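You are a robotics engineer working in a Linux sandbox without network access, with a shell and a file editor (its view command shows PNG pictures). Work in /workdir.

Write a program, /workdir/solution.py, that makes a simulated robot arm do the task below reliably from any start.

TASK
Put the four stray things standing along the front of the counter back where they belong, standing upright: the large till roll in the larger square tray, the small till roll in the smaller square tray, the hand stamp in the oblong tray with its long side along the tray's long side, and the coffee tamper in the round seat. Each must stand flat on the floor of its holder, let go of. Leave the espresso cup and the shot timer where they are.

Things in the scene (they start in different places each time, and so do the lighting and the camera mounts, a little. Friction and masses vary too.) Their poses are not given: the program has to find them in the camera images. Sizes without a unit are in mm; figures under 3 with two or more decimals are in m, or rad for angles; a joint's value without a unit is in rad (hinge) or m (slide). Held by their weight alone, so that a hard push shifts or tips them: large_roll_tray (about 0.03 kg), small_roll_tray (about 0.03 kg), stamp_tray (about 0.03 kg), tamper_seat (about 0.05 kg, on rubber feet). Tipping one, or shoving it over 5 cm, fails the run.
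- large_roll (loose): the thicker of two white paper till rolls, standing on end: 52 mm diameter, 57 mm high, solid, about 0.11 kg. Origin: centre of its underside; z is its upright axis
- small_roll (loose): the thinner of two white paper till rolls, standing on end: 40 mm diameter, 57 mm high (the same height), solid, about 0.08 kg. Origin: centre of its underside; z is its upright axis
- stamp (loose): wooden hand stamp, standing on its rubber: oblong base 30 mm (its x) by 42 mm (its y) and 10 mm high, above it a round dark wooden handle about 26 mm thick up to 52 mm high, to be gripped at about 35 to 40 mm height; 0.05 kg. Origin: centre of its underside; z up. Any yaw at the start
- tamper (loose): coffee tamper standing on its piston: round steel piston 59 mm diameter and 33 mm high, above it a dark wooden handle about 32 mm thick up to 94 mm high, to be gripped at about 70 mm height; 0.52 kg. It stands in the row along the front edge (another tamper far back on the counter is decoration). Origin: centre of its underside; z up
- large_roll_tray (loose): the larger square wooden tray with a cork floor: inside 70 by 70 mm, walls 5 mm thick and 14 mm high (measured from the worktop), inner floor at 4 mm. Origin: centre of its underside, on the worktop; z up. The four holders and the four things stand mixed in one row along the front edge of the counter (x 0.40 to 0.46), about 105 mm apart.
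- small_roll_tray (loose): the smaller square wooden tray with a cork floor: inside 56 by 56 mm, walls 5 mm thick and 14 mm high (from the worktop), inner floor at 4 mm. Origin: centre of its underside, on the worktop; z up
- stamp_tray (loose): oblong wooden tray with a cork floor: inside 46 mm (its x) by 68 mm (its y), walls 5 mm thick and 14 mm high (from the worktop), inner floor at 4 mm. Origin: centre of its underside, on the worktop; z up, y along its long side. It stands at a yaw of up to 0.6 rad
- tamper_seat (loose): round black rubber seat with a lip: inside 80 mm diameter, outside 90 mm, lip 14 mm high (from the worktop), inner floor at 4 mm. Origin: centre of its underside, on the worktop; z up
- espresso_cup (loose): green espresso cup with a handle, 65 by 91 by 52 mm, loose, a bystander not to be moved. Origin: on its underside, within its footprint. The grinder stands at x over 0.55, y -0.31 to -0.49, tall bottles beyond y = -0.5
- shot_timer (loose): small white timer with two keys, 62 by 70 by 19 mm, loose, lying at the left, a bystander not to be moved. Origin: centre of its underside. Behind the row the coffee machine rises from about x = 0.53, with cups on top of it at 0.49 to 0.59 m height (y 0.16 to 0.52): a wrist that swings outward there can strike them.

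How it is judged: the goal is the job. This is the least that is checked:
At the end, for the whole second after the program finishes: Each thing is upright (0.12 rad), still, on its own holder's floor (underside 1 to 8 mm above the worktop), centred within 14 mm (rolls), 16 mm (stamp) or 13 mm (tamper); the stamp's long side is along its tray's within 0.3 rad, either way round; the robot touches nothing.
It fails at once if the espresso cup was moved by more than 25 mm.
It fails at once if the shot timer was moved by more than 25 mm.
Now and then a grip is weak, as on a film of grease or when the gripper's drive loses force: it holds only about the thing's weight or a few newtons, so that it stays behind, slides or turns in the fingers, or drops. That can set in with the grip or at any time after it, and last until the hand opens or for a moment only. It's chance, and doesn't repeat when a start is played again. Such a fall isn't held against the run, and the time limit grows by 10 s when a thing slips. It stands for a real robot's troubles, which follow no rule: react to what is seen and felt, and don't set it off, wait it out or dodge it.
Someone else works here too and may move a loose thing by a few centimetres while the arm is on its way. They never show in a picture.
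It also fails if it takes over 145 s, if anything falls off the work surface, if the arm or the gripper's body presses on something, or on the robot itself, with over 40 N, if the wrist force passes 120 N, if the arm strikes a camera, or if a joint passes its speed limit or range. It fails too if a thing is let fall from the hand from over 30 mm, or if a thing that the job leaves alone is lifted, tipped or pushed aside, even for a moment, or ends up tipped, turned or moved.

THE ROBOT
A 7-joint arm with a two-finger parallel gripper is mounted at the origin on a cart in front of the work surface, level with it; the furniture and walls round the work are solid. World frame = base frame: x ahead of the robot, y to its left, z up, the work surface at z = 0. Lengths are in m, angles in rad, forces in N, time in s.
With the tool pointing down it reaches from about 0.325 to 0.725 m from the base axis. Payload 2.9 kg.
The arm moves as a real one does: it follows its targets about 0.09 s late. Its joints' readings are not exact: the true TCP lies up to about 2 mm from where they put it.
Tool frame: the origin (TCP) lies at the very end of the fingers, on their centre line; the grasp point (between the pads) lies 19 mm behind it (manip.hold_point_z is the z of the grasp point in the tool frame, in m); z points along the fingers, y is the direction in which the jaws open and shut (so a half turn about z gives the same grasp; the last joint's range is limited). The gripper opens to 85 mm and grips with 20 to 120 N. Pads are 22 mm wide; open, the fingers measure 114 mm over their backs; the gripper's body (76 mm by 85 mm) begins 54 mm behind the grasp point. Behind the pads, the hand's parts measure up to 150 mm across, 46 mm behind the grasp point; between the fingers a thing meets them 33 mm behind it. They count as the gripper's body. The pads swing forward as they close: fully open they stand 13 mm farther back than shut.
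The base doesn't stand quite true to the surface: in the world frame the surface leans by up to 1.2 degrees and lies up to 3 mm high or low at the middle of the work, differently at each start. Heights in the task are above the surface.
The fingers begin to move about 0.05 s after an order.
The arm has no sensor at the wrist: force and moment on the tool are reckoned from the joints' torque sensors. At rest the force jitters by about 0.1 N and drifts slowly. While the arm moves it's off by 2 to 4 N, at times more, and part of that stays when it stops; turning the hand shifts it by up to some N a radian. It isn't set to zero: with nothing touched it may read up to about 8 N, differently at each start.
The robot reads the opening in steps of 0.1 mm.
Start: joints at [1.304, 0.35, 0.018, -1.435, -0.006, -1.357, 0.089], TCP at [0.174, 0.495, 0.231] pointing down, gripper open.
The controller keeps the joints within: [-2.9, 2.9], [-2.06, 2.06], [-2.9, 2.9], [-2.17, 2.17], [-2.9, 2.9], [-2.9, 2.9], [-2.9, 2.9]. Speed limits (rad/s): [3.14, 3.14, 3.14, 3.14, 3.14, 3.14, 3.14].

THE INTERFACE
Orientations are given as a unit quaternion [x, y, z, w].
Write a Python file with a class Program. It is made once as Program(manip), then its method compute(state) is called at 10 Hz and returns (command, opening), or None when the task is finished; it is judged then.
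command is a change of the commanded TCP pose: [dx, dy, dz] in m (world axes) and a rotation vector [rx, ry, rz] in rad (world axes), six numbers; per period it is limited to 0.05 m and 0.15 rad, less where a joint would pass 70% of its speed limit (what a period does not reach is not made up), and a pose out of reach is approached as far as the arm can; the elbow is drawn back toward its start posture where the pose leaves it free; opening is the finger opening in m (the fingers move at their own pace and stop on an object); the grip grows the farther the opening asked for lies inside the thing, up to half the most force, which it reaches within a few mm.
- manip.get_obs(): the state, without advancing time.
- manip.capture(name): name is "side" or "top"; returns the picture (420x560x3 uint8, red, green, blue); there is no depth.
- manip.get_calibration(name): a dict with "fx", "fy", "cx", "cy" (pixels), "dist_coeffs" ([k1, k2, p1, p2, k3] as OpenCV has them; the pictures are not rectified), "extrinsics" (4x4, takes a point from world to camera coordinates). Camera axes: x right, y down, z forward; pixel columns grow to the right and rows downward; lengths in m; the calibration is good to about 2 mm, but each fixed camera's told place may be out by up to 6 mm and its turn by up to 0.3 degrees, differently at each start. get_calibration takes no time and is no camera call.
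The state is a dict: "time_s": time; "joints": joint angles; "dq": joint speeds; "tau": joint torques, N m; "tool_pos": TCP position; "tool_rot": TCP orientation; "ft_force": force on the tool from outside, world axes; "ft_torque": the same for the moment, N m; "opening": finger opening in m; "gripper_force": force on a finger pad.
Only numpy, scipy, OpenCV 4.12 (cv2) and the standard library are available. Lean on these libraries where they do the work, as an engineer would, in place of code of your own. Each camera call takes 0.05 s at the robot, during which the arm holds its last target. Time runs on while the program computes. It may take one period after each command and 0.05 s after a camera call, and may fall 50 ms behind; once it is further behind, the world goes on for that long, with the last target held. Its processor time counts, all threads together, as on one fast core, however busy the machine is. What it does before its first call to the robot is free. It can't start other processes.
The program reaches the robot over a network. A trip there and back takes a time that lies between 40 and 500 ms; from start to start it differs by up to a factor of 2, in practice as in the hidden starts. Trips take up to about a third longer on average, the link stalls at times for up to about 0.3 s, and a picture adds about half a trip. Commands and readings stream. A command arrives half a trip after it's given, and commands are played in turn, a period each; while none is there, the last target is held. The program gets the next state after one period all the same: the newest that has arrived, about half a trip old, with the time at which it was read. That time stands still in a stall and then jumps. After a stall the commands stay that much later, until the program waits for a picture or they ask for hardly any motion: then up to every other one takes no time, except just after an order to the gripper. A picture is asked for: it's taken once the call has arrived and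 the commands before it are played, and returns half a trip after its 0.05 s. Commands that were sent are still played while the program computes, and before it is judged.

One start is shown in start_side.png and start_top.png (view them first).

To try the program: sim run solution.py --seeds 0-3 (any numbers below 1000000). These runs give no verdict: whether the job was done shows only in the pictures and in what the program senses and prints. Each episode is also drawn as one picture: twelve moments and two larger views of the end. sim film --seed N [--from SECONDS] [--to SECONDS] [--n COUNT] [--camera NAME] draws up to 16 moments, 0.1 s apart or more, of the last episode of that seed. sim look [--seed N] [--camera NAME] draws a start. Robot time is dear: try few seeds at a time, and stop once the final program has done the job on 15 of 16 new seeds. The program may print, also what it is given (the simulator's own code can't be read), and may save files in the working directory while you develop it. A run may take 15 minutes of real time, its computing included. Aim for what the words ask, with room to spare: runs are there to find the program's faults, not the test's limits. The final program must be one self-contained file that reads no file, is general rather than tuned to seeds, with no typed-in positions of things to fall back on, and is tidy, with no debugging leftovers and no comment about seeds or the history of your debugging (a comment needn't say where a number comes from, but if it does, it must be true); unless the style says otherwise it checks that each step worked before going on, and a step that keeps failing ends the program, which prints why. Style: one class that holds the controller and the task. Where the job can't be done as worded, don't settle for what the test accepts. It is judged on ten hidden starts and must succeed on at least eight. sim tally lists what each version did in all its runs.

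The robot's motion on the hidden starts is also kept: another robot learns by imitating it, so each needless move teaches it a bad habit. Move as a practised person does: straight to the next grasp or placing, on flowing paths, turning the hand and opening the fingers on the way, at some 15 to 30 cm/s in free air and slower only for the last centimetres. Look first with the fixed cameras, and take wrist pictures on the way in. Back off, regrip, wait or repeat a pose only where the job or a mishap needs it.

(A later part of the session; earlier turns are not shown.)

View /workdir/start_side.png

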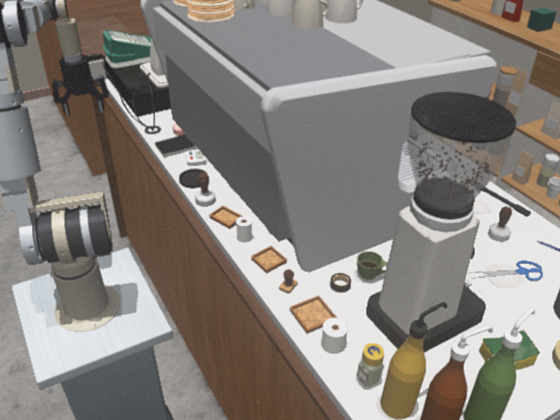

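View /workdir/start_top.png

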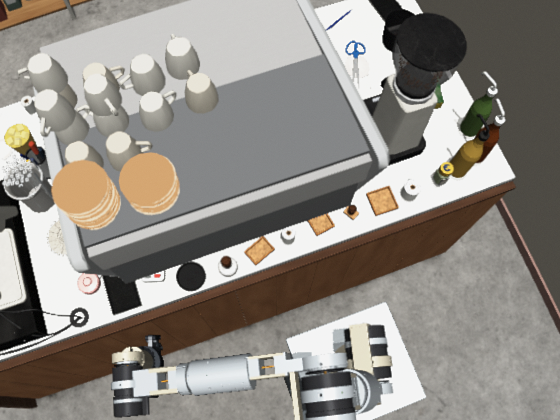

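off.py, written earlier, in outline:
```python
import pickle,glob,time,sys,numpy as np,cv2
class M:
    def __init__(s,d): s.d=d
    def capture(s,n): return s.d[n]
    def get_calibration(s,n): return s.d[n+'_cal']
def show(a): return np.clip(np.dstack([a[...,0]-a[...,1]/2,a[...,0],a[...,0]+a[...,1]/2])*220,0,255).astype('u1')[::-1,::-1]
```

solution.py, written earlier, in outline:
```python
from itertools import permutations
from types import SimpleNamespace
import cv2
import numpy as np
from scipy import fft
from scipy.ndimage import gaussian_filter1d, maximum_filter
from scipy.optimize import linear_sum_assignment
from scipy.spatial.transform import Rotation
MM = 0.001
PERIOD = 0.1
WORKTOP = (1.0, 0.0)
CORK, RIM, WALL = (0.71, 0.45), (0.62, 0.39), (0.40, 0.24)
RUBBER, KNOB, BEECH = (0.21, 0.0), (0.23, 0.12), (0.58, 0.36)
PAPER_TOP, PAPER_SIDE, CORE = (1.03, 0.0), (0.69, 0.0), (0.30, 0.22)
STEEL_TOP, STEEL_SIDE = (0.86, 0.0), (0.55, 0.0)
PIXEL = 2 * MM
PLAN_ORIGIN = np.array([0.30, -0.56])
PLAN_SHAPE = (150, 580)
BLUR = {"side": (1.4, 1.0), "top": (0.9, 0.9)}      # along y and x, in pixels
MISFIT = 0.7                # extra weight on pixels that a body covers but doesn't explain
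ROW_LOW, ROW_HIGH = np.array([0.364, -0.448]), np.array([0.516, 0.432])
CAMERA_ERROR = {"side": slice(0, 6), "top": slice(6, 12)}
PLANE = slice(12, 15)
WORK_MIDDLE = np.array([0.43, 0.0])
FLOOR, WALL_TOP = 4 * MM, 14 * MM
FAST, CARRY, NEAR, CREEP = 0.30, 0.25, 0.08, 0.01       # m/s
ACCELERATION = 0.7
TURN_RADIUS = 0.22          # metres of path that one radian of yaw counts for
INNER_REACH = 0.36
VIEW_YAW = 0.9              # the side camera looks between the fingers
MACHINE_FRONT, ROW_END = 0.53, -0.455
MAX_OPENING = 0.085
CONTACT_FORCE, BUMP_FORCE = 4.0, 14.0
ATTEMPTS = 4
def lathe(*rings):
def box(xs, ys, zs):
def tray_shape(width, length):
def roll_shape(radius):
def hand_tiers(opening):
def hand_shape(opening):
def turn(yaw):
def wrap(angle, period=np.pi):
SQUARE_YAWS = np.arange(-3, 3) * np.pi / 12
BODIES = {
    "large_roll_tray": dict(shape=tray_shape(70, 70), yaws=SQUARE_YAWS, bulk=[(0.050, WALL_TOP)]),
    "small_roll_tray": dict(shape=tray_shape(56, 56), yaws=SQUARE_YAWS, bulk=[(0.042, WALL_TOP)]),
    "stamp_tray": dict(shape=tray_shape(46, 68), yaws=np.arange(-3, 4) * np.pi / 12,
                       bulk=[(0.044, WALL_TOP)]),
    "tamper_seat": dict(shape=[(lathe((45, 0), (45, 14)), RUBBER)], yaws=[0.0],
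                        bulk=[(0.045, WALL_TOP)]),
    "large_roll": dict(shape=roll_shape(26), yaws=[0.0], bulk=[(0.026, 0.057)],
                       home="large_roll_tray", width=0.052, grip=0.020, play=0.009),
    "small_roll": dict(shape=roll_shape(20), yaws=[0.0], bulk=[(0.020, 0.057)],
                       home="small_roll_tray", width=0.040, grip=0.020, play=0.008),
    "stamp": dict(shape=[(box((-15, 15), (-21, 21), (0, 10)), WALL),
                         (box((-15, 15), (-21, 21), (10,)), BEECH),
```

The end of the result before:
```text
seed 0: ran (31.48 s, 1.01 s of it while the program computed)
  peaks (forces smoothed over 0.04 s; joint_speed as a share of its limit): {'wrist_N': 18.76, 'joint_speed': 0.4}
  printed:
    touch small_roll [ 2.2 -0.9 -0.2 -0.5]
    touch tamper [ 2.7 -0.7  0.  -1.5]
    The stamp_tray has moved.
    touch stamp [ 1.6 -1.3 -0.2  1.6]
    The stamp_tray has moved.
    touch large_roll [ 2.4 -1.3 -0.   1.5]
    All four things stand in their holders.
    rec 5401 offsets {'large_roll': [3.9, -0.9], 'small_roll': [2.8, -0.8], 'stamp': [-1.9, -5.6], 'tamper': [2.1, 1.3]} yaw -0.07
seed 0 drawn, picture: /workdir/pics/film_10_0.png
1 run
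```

View /workdir/pics/film_10_0.png

```bash
cd /workdir; cat > replay.py <<'E'
import sys,pickle,numpy as np,cv2
import matplotlib
E
python3 -c "import matplotlib" ; cat > replay.py <<'E'
import sys,pickle,numpy as np,cv2
import solution as S
from off import show
np.set_printoptions(precision=1,suppress=True,linewidth=200)
rec=pickle.load(open('data/r%s.pkl'%sys.argv[1],'rb'));mode=sys.argv[2] if len(sys.argv)>2 else ''
if 'l' in mode:
    t0,t1=map(float,sys.argv[3:5])
    for st,p,o,h in rec['log']:
        if t0<=st['time_s']<=t1: print('%.2f'%st['time_s'],'cmd',p*1000,'%.0f'%(o*1000),'meas',st['tool_pos']*1000,'op %.1f gf %.1f'%(st['opening']*1000,st['gripper_force']),st['ft_force'],h)
    sys.exit()
calls=iter(rec['calls']);rows=[]
class M:
    def get_calibration(s,n): return rec['cal'][n]
    def capture(s,n): k,v=next(calls);assert k=='capture',k;return v
    def get_obs(s): k,v=next(calls);assert k=='obs',k;return v
class P(S.Program):
    def note(s,b,e,h,x):
        if 'n' in mode: print('   %16s here %s m %.2f sh %.2f g %.0f yaw %.2f/%.2f'%(b.name,(h.point-e)[:2]*1000,h.match,h.share,h.gain,h.yaw,b.yaw),'' if x is h else 'best %s m %.2f g %.0f'%((x.point-e)[:2]*1000,x.match,x.gain), 'HELD' if b is s.held else 'handled' if b.handled else '')
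    def look(s,*a,**k):
        print('look %.1f'%s.state['time_s'],s.pose*1000)
        r=super().look(*a,**k);c=s.cameras['side'];w=(np.array([0,0]),np.array(S.PLAN_SHAPE))
        im,be,wt=s.surroundings(c,None,s.draw_scene(c,s.bodies.values()),w)
        d=show((im-be)*wt[...,None]+(.6,0));d[(wt==0)[::-1,::-1]]=(90,120,90)
        rows.append(np.hstack([show(im)[15:125,20:550],d[15:125,20:550]]));return r
p=P(M())
try:
    for k,v in calls:
        assert k=='state',k
        if p.compute(v) is None: break
except (AssertionError,RuntimeError) as e: print('diverged',e)
print(*rec['notes'],sep='\n');print(p.mean[:15]*1000)
cv2.imwrite('a.png',cv2.resize(np.vstack(rows),None,fx=1.8,fy=1.8,interpolation=cv2.INTER_CUBIC))
E
python3 replay.py 5401 n; python3 replay.py 5401 l 0 9
```

View /workdir/a.png

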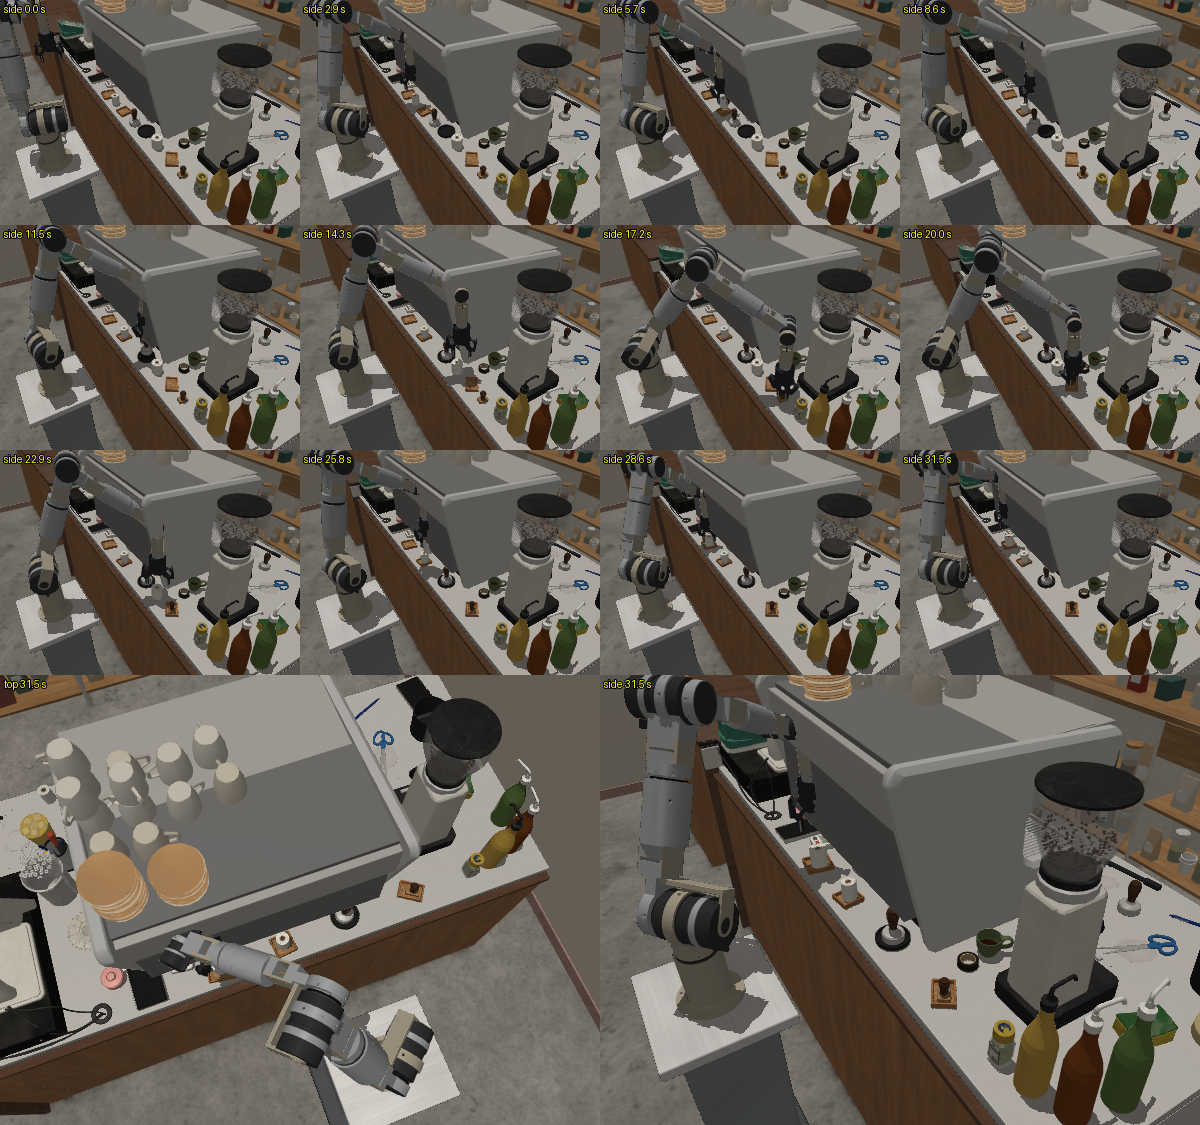

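```text
look 2.3 [ 422.1  254.5   89.7 1000. ]
    large_roll_tray here [ 0.7 -0.1] m 0.92 sh 0.66 g 429 yaw -0.16/-0.16  
    small_roll_tray here [0.4 1.1] m 1.04 sh 0.95 g 498 yaw 0.12/0.11  
         stamp_tray here [0.2 0.1] m 0.96 sh 1.00 g 375 yaw -0.61/-0.60  
        tamper_seat here [-0.1 -0.1] m 0.92 sh 0.97 g 1049 yaw 0.00/0.00  
         large_roll here [-0.1  0. ] m 1.30 sh 1.00 g 124 yaw 0.00/0.00  
         small_roll here [1.7 2.2] m 0.74 sh 1.00 g 119 yaw 0.00/0.00  
              stamp here [ 0.  -0.4] m 0.91 sh 1.00 g 225 yaw -1.74/-1.71  
             tamper here [ 0.1 -0.4] m 0.96 sh 1.00 g 409 yaw 0.00/0.00  
look 5.2 [427.3 156.2  57.8 899.8]
    large_roll_tray here [1.6 0. ] m 1.01 sh 0.41 g 290 yaw -0.16/-0.16  
    small_roll_tray here [-3.1 -1.9] m 0.93 sh 0.80 g 381 yaw 0.22/0.11  
         stamp_tray here [0.2 0.1] m 0.97 sh 1.00 g 377 yaw -0.61/-0.60  
        tamper_seat here [-0.1 -0.1] m 0.92 sh 0.97 g 1049 yaw 0.00/0.00  
         large_roll here [-0.1  0. ] m 1.30 sh 1.00 g 124 yaw 0.00/0.00  
              stamp here [ 0.1 -0.4] m 0.91 sh 1.00 g 226 yaw -1.74/-1.71  
             tamper here [-0.3 -0.5] m 1.03 sh 1.00 g 437 yaw 0.00/0.00  
         small_roll here [1.1 3. ] m 0.99 sh 0.60 g 58 yaw 0.00/0.00  HELD
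touch small_roll [ 2.2 -0.9 -0.2 -0.5]
look 8.3 [429.8  37.2 124.2 900. ]
    large_roll_tray here [0.4 0.1] m 0.95 sh 0.99 g 659 yaw -0.16/-0.16  
    small_roll_tray here [ 0.7 -0.1] m 1.01 sh 0.46 g 232 yaw 0.09/0.11  
         stamp_tray here [0.2 0.1] m 0.97 sh 1.00 g 376 yaw -0.61/-0.60  
        tamper_seat here [-2.2  1.8] m 1.04 sh 0.98 g 1201 yaw 0.00/0.00  
         large_roll here [-0.1  0. ] m 1.30 sh 1.00 g 124 yaw 0.00/0.00  
         small_roll here [1.3 0.4] m 0.93 sh 0.86 g 100 yaw -0.00/-0.00  handled
              stamp here [ 0.1 -0.3] m 0.92 sh 1.00 g 225 yaw -1.74/-1.71  
             tamper here [-0.5 -0.5] m 1.12 sh 1.00 g 473 yaw 0.00/0.00  
look 11.2 [447.9 -53.7  89.2 901. ]
    large_roll_tray here [-0.   0.2] m 0.94 sh 1.00 g 660 yaw -0.17/-0.16  
    small_roll_tray here [1.1 0.3] m 1.03 sh 0.49 g 253 yaw 0.11/0.11  
         stamp_tray here [0.2 0.1] m 0.97 sh 1.00 g 376 yaw -0.62/-0.60  
        tamper_seat here [-1.  -1.5] m 1.06 sh 0.64 g 795 yaw 0.00/0.00  
         large_roll here [-0.4  0.2] m 1.32 sh 1.00 g 129 yaw 0.00/0.00  
         small_roll here [ 0.1 -0.3] m 0.92 sh 1.00 g 116 yaw -0.00/-0.00  
              stamp here [ 0.1 -0.4] m 0.91 sh 1.00 g 225 yaw -1.75/-1.71  
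             tamper here [-1.3  2.5] m 0.63 sh 0.46 g 154 yaw -0.00/-0.00  HELD
touch tamper [ 2.7 -0.7  0.  -1.5]
look 14.9 [ 439.8 -373.8   77.9  640.9]
    large_roll_tray here [-0.   0.2] m 0.94 sh 1.00 g 659 yaw -0.17/-0.16  
    small_roll_tray here [0.2 0.1] m 0.98 sh 0.52 g 255 yaw 0.08/0.11  
         stamp_tray here [1.  0.3] m 1.02 sh 0.51 g 204 yaw -0.63/-0.60  
        tamper_seat here [0.4 0.3] m 0.82 sh 0.34 g 330 yaw 0.00/0.00  
         large_roll here [-0.1  0. ] m 1.29 sh 1.00 g 124 yaw 0.00/0.00  
         small_roll here [ 0.1 -0.3] m 0.92 sh 1.00 g 116 yaw -0.00/-0.00  
              stamp here [ 0.1 -1. ] m 1.15 sh 1.00 g 282 yaw -1.65/-1.71  
             tamper here [0.2 3.4] m 0.85 sh 0.90 g 429 yaw -0.00/-0.00  handled
look 18.6 [ 449.6 -277.4   51.8 1660.4]
    large_roll_tray here [-0.   0.2] m 0.95 sh 1.00 g 661 yaw -0.17/-0.16  
    small_roll_tray here [0.2 0.1] m 0.98 sh 0.52 g 256 yaw 0.08/0.11  
         stamp_tray here [-2.2 -5. ] m 0.83 sh 0.68 g 220 yaw -0.61/-0.60  
The stamp_tray has moved.
        tamper_seat here [0.4 0.3] m 0.87 sh 0.35 g 361 yaw 0.00/0.00  
         large_roll here [-0.   1.2] m 1.30 sh 0.49 g 63 yaw 0.00/0.00  
         small_roll here [ 0.2 -0.6] m 0.92 sh 1.00 g 116 yaw -0.00/-0.00  
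             tamper here [0.2 0.7] m 0.85 sh 0.90 g 429 yaw -0.00/-0.00  
              stamp here [ -9.1 -10. ] m 1.55 sh 0.14 g 31 yaw -0.26/-0.60  HELD
touch stamp [ 1.6 -1.3 -0.2  1.6]
look 21.9 [ 440.4 -168.    85.  1000. ]
    large_roll_tray here [-0.1  0.2] m 0.95 sh 1.00 g 661 yaw -0.17/-0.16  
    small_roll_tray here [0.2 0.1] m 0.98 sh 0.52 g 257 yaw 0.08/0.11  
         stamp_tray here [1.9 6.5] m 1.12 sh 0.47 g 206 yaw -0.58/-0.61  
The stamp_tray has moved.
        tamper_seat here [1.  0.7] m 0.92 sh 0.33 g 357 yaw 0.00/0.00  
         large_roll here [3.2 1.6] m 0.87 sh 1.00 g 84 yaw 0.00/0.00  
         small_roll here [ 0.2 -0.7] m 0.91 sh 1.00 g 115 yaw -0.00/-0.00  
              stamp here [-1.4  3.4] m 1.10 sh 1.00 g 84 yaw -0.51/-0.61  handled
look 26.7 [427.6 357.5  60.5 900.7]
    large_roll_tray here [-0.2 -0.5] m 0.91 sh 0.79 g 499 yaw -0.19/-0.16  
    small_roll_tray here [0.1 0.1] m 0.99 sh 0.52 g 257 yaw 0.08/0.11  
         stamp_tray here [ 0.4 -1.3] m 1.02 sh 0.47 g 188 yaw -0.61/-0.58  
        tamper_seat here [0.2 0.7] m 0.89 sh 0.38 g 392 yaw 0.00/0.00  
         small_roll here [ 0.4 -0.7] m 0.92 sh 1.00 g 116 yaw -0.00/-0.00  
              stamp here [-0.7 -2.7] m 0.97 sh 1.00 g 73 yaw -0.52/-0.51  
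             tamper here [0.4 0.6] m 0.85 sh 0.90 g 431 yaw -0.00/-0.00  
         large_roll here [3.  0.7] m 0.88 sh 0.71 g 91 yaw 0.00/0.00  HELD
touch large_roll [ 2.4 -1.3 -0.   1.5]
look 29.6 [430.  356.2 112.6 903.8]
    large_roll_tray here [-0.7 -1.9] m 1.05 sh 0.47 g 345 yaw -0.18/-0.16  
    small_roll_tray here [0.2 0.1] m 0.99 sh 0.52 g 257 yaw 0.08/0.11  
         stamp_tray here [ 0.4 -1.3] m 1.03 sh 0.47 g 189 yaw -0.61/-0.58  
        tamper_seat here [0.2 0.7] m 0.88 sh 0.38 g 392 yaw 0.00/0.00  
         large_roll here [2.3 1.6] m 0.78 sh 1.00 g 149 yaw 0.00/0.00  handled
         small_roll here [ 0.3 -0.6] m 0.92 sh 1.00 g 116 yaw -0.00/-0.00  
              stamp here [-0.8 -2.8] m 0.97 sh 1.00 g 73 yaw -0.55/-0.51  
             tamper here [0.4 0.7] m 0.85 sh 0.90 g 430 yaw -0.00/-0.00  
All four things stand in their holders.
look t=2.6 cpu=0.08 cmd-meas [-2.8  4.3 -1.9  1.3]
look t=5.5 cpu=0.09 cmd-meas [-2.8  2.4 -1.  -0.4]
look t=8.6 cpu=0.08 cmd-meas [-3.3  1.9 -1.3 -1.3]
look t=11.4 cpu=0.07 cmd-meas [-2.   3.5 -1.7  2.7]
look t=15.2 cpu=0.07 cmd-meas [-0.9  3.3 -1.9  3.9]
look t=18.8 cpu=0.09 cmd-meas [-2.9  1.5 -0.9 -0.4]
look t=22.1 cpu=0.08 cmd-meas [-4.5  1.7 -2.   2.2]
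look t=27.2 cpu=0.08 cmd-meas [-1.8  0.7 -0.7 -1.6]
look t=30.0 cpu=0.09 cmd-meas [-2.2  1.5  1.  -1. ]
[-2.7  0.7 -0.5  0.7  1.3  0.6  1.1 -0.8 -0.2 -0.1 -0.9 -1.6 -0.2  2.  10.8]
0.00 cmd [ 174.1  494.4  229.5 1229.7] 85 meas [171.7 496.7 230.8] op 85.4 gf 0.0 [ 1.3  1.2 -1.9] None
0.72 cmd [ 180.9  487.8  225.6 1223.3] 85 meas [171.8 496.7 230.9] op 85.4 gf 0.0 [ 1.2  0.9 -2. ] None
0.82 cmd [ 192.3  476.7  219.1 1212.7] 85 meas [171.7 496.7 230.9] op 85.0 gf 0.0 [ 1.2  0.9 -2.1] None
0.94 cmd [ 208.4  461.2  210.1 1197.9] 85 meas [172.9 495.7 231. ] op 85.0 gf 0.0 [-0.   1.2 -1.5] None
1.03 cmd [ 227.9  442.3  199.1 1179.8] 76 meas [181.9 487.7 226.4] op 85.0 gf 0.0 [ 0.4  2.6 -1.4] None
1.14 cmd [ 247.6  423.3  188.  1161.6] 76 meas [198.3 473.  218.3] op 85.0 gf 0.0 [ 0.4  2.4 -2.4] None
1.23 cmd [ 267.3  404.2  176.9 1143.3] 76 meas [212.5 459.6 210.6] op 80.5 gf 0.0 [ 0.6  1.6 -2. ] None
1.33 cmd [ 287.   385.1  165.8 1125. ] 76 meas [233.8 439.3 198.9] op 76.0 gf 0.0 [ 0.2  2.  -1.8] None
1.43 cmd [ 306.8  366.   154.6 1106.8] 76 meas [253.4 420.7 188.5] op 76.0 gf 0.0 [ 0.8  2.  -1.6] None
1.52 cmd [ 326.5  347.   143.5 1088.5] 76 meas [268.9 405.6 179.8] op 76.0 gf 0.0 [ 0.6  2.2 -1.8] None
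1.63 cmd [ 346.2  327.9  132.4 1070.3] 76 meas [291.2 384.5 169.9] op 76.0 gf 0.0 [ 1.5  1.3 -1.5] None
1.74 cmd [ 365.9  308.8  121.3 1052. ] 76 meas [311.7 365.3 159.1] op 76.0 gf 0.0 [ 2.3  2.4 -2.5] None
1.83 cmd [ 385.4  289.9  110.3 1033.9] 76 meas [330.  347.7 149. ] op 76.0 gf 0.0 [ 0.9  2.2 -2. ] None
1.93 cmd [ 401.5  274.4  101.3 1019.1] 76 meas [349.8 328.7 137.9] op 76.0 gf 0.0 [ 1.4  2.2 -1.7] None
2.03 cmd [ 412.9  263.3   94.8 1008.5] 76 meas [369.7 309.7 126.9] op 76.0 gf 0.0 [ 1.2  2.3 -2.4] None
2.14 cmd [ 419.8  256.7   91.  1002.2] 76 meas [390.5 289.4 115.3] op 76.0 gf 0.0 [ 1.6  2.4 -3. ] None
2.24 cmd [ 422.1  254.5   89.7 1000. ] 76 meas [406.7 270.9 105.7] op 76.0 gf 0.0 [ 1.3  1.8 -2.2] None
2.34 cmd [422.1 254.5  89.3 986.1] 76 meas [417.  257.7  98.4] op 76.0 gf 0.0 [ 2.2  1.7 -3.1] None
2.73 cmd [422.1 254.5  87.4 946.4] 76 meas [424.1 252.9  90.6] op 76.0 gf 0.0 [ 2.1  0.4 -2.8] None
2.83 cmd [422.1 254.5  81.8 915.1] 76 meas [423.2 254.6  90.3] op 76.0 gf 0.0 [ 2.   0.2 -2.1] None
2.91 cmd [422.1 254.5  70.1 902. ] 76 meas [422.5 256.4  89.9] op 76.0 gf 0.0 [ 2.   1.  -2.2] None
3.02 cmd [422.1 254.5  56.3 900.1] 76 meas [424.1 256.2  87.6] op 76.0 gf 0.0 [ 2.3  0.5 -2.3] None
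3.12 cmd [422.1 254.5  47.9 900. ] 76 meas [426.1 258.   83. ] op 76.0 gf 0.0 [ 3.1  0.5 -1.4] None
3.23 cmd [422.1 254.5  40.4 900. ] 76 meas [425.4 256.5  70.4] op 76.0 gf 0.0 [ 2.6  0.8 -1. ] None
3.33 cmd [422.1 254.5  32.9 900. ] 76 meas [425.5 253.9  58.3] op 76.0 gf 0.0 [ 2.   0.9 -2.4] None
3.42 cmd [422.1 254.5  25.8 900. ] 76 meas [425.5 252.9  48.9] op 76.0 gf 0.0 [ 1.7  0.6 -2.1] None
3.52 cmd [422.1 254.5  22.7 900. ] 76 meas [425.1 253.1  41.1] op 76.0 gf 0.0 [ 1.8  1.9 -1.5] None
3.63 cmd [422.1 254.5  22.7 900. ] 24 meas [424.4 253.8  32.9] op 76.0 gf 0.0 [ 2.3  0.1 -2.6] None
3.73 cmd [422.1 254.5  22.7 900. ] 24 meas [423.7 254.2  26.4] op 76.0 gf 0.0 [ 2.3  1.2 -3. ] None
3.83 cmd [422.1 254.5  22.7 900. ] 24 meas [423.7 254.   23.6] op 72.6 gf 0.0 [ 2.4  0.6 -2.3] None
3.93 cmd [422.1 254.5  22.7 900. ] 24 meas [423.7 254.1  22.9] op 57.2 gf 0.0 [ 1.9  0.9 -1.8] None
4.03 cmd [422.1 254.5  22.7 900. ] 24 meas [423.7 253.7  22.7] op 43.2 gf 0.0 [ 1.6  1.3 -2.4] None
4.12 cmd [422.1 254.5  22.7 900. ] 24 meas [424.1 253.5  22.8] op 38.9 gf 61.0 [1.8 2.1 4.7] None
4.21 cmd [422.1 254.4  26.1 900. ] 24 meas [424.1 253.5  22.8] op 38.9 gf 60.9 [1.6 2.3 9.3] small_roll
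4.33 cmd [422.1 254.1  36.1 900. ] 24 meas [424.1 253.5  22.8] op 38.9 gf 61.0 [ 1.4  2.4 11.4] small_roll
4.43 cmd [422.2 251.5  48.9 900. ] 24 meas [424.1 253.5  22.8] op 38.9 gf 61.1 [1.8 2.3 6.2] small_roll
4.53 cmd [422.6 244.6  55.2 900. ] 24 meas [423.9 253.2  24.1] op 38.9 gf 60.3 [ 2.7  1.5 -4.1] small_roll
4.63 cmd [423.4 230.5  57.6 899.9] 24 meas [421.1 250.1  33.5] op 38.9 gf 60.2 [ 1.2  1.4 -5. ] small_roll
4.73 cmd [424.5 209.5  57.8 899.9] 24 meas [421.3 247.3  46.1] op 38.9 gf 60.2 [ 1.9  1.7 -3.4] small_roll
4.82 cmd [425.7 186.4  57.8 899.8] 24 meas [423.9 243.9  53.4] op 38.9 gf 60.2 [ 1.5  1.7 -4.2] small_roll
4.92 cmd [426.6 169.6  57.8 899.8] 24 meas [427.  232.9  58.5] op 38.9 gf 60.2 [ 2.8  3.4 -3.1] small_roll
5.03 cmd [427.1 159.6  57.8 899.8] 24 meas [427.6 209.1  59.2] op 38.9 gf 60.2 [ 1.9  1.8 -3. ] small_roll
5.12 cmd [427.3 156.2  57.8 899.8] 24 meas [429.2 187.9  59.4] op 38.9 gf 60.2 [ 1.4  1.2 -3.6] small_roll
5.23 cmd [427.3 156.2  54.7 899.9] 24 meas [431.9 164.2  59.6] op 38.9 gf 60.2 [ 2.9  1.2 -3.5] small_roll
5.62 cmd [427.3 156.2  47.6 900. ] 24 meas [429.5 155.   58.5] op 38.9 gf 60.3 [ 2.5  1.3 -3.8] small_roll
5.73 cmd [427.3 156.2  40.1 900.2] 24 meas [429.1 156.6  58.2] op 38.9 gf 60.3 [ 3.   0.2 -3. ] small_roll
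5.83 cmd [427.3 156.2  32.8 900.2] 24 meas [429.8 156.6  57.3] op 38.9 gf 60.3 [ 2.1  0.8 -2.7] small_roll
5.93 cmd [427.3 156.2  28.8 900.2] 24 meas [430.2 156.2  50.7] op 38.9 gf 60.3 [ 2.6  0.6 -2.8] small_roll
6.04 cmd [427.3 156.2  27.8 900.2] 24 meas [429.9 155.7  41.7] op 38.9 gf 60.3 [ 2.   1.4 -2.7] small_roll
6.12 cmd [427.3 156.2  26.8 900.2] 24 meas [429.6 155.2  35.2] op 38.9 gf 60.3 [ 2.2  1.4 -4.1] small_roll
6.23 cmd [427.3 156.2  25.8 900.2] 24 meas [429.5 154.9  30.3] op 38.9 gf 60.3 [ 2.7  0.4 -3.5] small_roll
6.33 cmd [427.3 156.2  24.8 900.2] 24 meas [429.7 154.9  28.6] op 38.9 gf 60.3 [ 2.8  1.3 -3.1] small_roll
6.42 cmd [427.3 156.2  23.8 900.2] 24 meas [429.6 155.   27.6] op 38.9 gf 60.3 [ 2.6  1.1 -2.6] small_roll
6.53 cmd [427.3 156.2  22.8 900.2] 24 meas [429.5 155.2  26.4] op 38.9 gf 60.3 [ 2.6  0.8 -2.6] small_roll
6.63 cmd [429.5 155.3  26.7 900. ] 24 meas [429.5 155.3  25.7] op 38.9 gf 60.3 [1.2 0.9 4. ] small_roll
6.74 cmd [429.5 155.3  26.7 900. ] 64 meas [429.5 155.3  25.6] op 38.9 gf 61.2 [-1.4  0.3 13.2] None
6.84 cmd [429.5 155.3  26.7 900. ] 64 meas [429.7 155.3  25.6] op 38.9 gf 61.5 [-2.7  1.7 16.3] None
6.92 cmd [429.5 155.3  26.7 900. ] 64 meas [430.2 155.   25.3] op 40.2 gf 0.0 [ 2.   2.4 -0.3] None
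7.04 cmd [429.5 155.3  26.7 900. ] 64 meas [430.7 153.5  24.8] op 56.9 gf 0.0 [ 1.4  0.9 -3.4] None
7.13 cmd [429.5 155.3  29.9 900. ] 64 meas [430.1 153.4  24.9] op 63.9 gf 0.0 [ 1.7  1.8 -2.8] None
7.23 cmd [429.5 155.3  39.4 900. ] 64 meas [430.  153.5  25.1] op 63.9 gf 0.0 [ 2.3  1.9 -2.7] None
7.34 cmd [429.5 155.1  55.1 900. ] 64 meas [430.3 153.4  25.6] op 63.9 gf 0.0 [ 2.2  1.1 -2.7] None
7.44 cmd [429.5 153.   71.7 900. ] 64 meas [430.1 153.2  29.1] op 63.9 gf 0.0 [ 2.5  0.4 -4.4] None
7.53 cmd [429.5 146.4  82.4 900. ] 68 meas [430.7 153.5  38.3] op 63.9 gf 0.0 [ 3.2  1.6 -3.8] None
7.62 cmd [429.5 132.3  91.6 900. ] 68 meas [431.2 153.7  52.1] op 63.9 gf 0.0 [ 2.8  1.6 -4.1] None
7.74 cmd [429.6 111.5 101.8 900. ] 68 meas [431.5 153.   70.5] op 67.2 gf 0.0 [ 2.5  2.5 -2.7] None
7.84 cmd [429.7  86.3 112.2 900. ] 68 meas [431.3 146.3  81.9] op 68.0 gf 0.0 [ 2.4  2.6 -2.2] None
7.93 cmd [429.7  64.9 117.9 900. ] 68 meas [431.6 132.6  91.1] op 68.0 gf 0.0 [ 2.5  2.9 -3.6] None
8.03 cmd [429.8  49.5 121.4 900. ] 68 meas [432.7 114.4 101. ] op 68.0 gf 0.0 [ 2.2  2.9 -2.8] None
8.13 cmd [429.8  40.3 123.5 900. ] 68 meas [433.7  88.1 112.2] op 68.0 gf 0.0 [ 2.   1.3 -2. ] None
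8.24 cmd [429.8  37.2 124.2 900. ] 68 meas [434.4  63.5 119.2] op 68.0 gf 0.0 [ 1.7  0.9 -1.9] None
8.33 cmd [429.7  37.3 121.1 900. ] 68 meas [434.5  45.5 122.6] op 68.0 gf 0.0 [ 3.  -0.6 -1. ] None
8.76 cmd [429.5  37.5 112.3 900. ] 68 meas [433.   36.4 125.5] op 68.0 gf 0.0 [ 2.7  1.3 -2.7] None
8.85 cmd [429.4  37.7  97.8 900. ] 68 meas [432.6  37.9 125.1] op 68.0 gf 0.0 [ 2.6  1.2 -2. ] None
8.96 cmd [429.3  37.7  85.7 900. ] 68 meas [432.7  36.6 121.8] op 68.0 gf 0.0 [ 1.6  0.1 -0.6] None
Traceback (most recent call last):
  File "<string>", line 1, in <module>
    import matplotlib
ModuleNotFoundError: No module named 'matplotlib'
```

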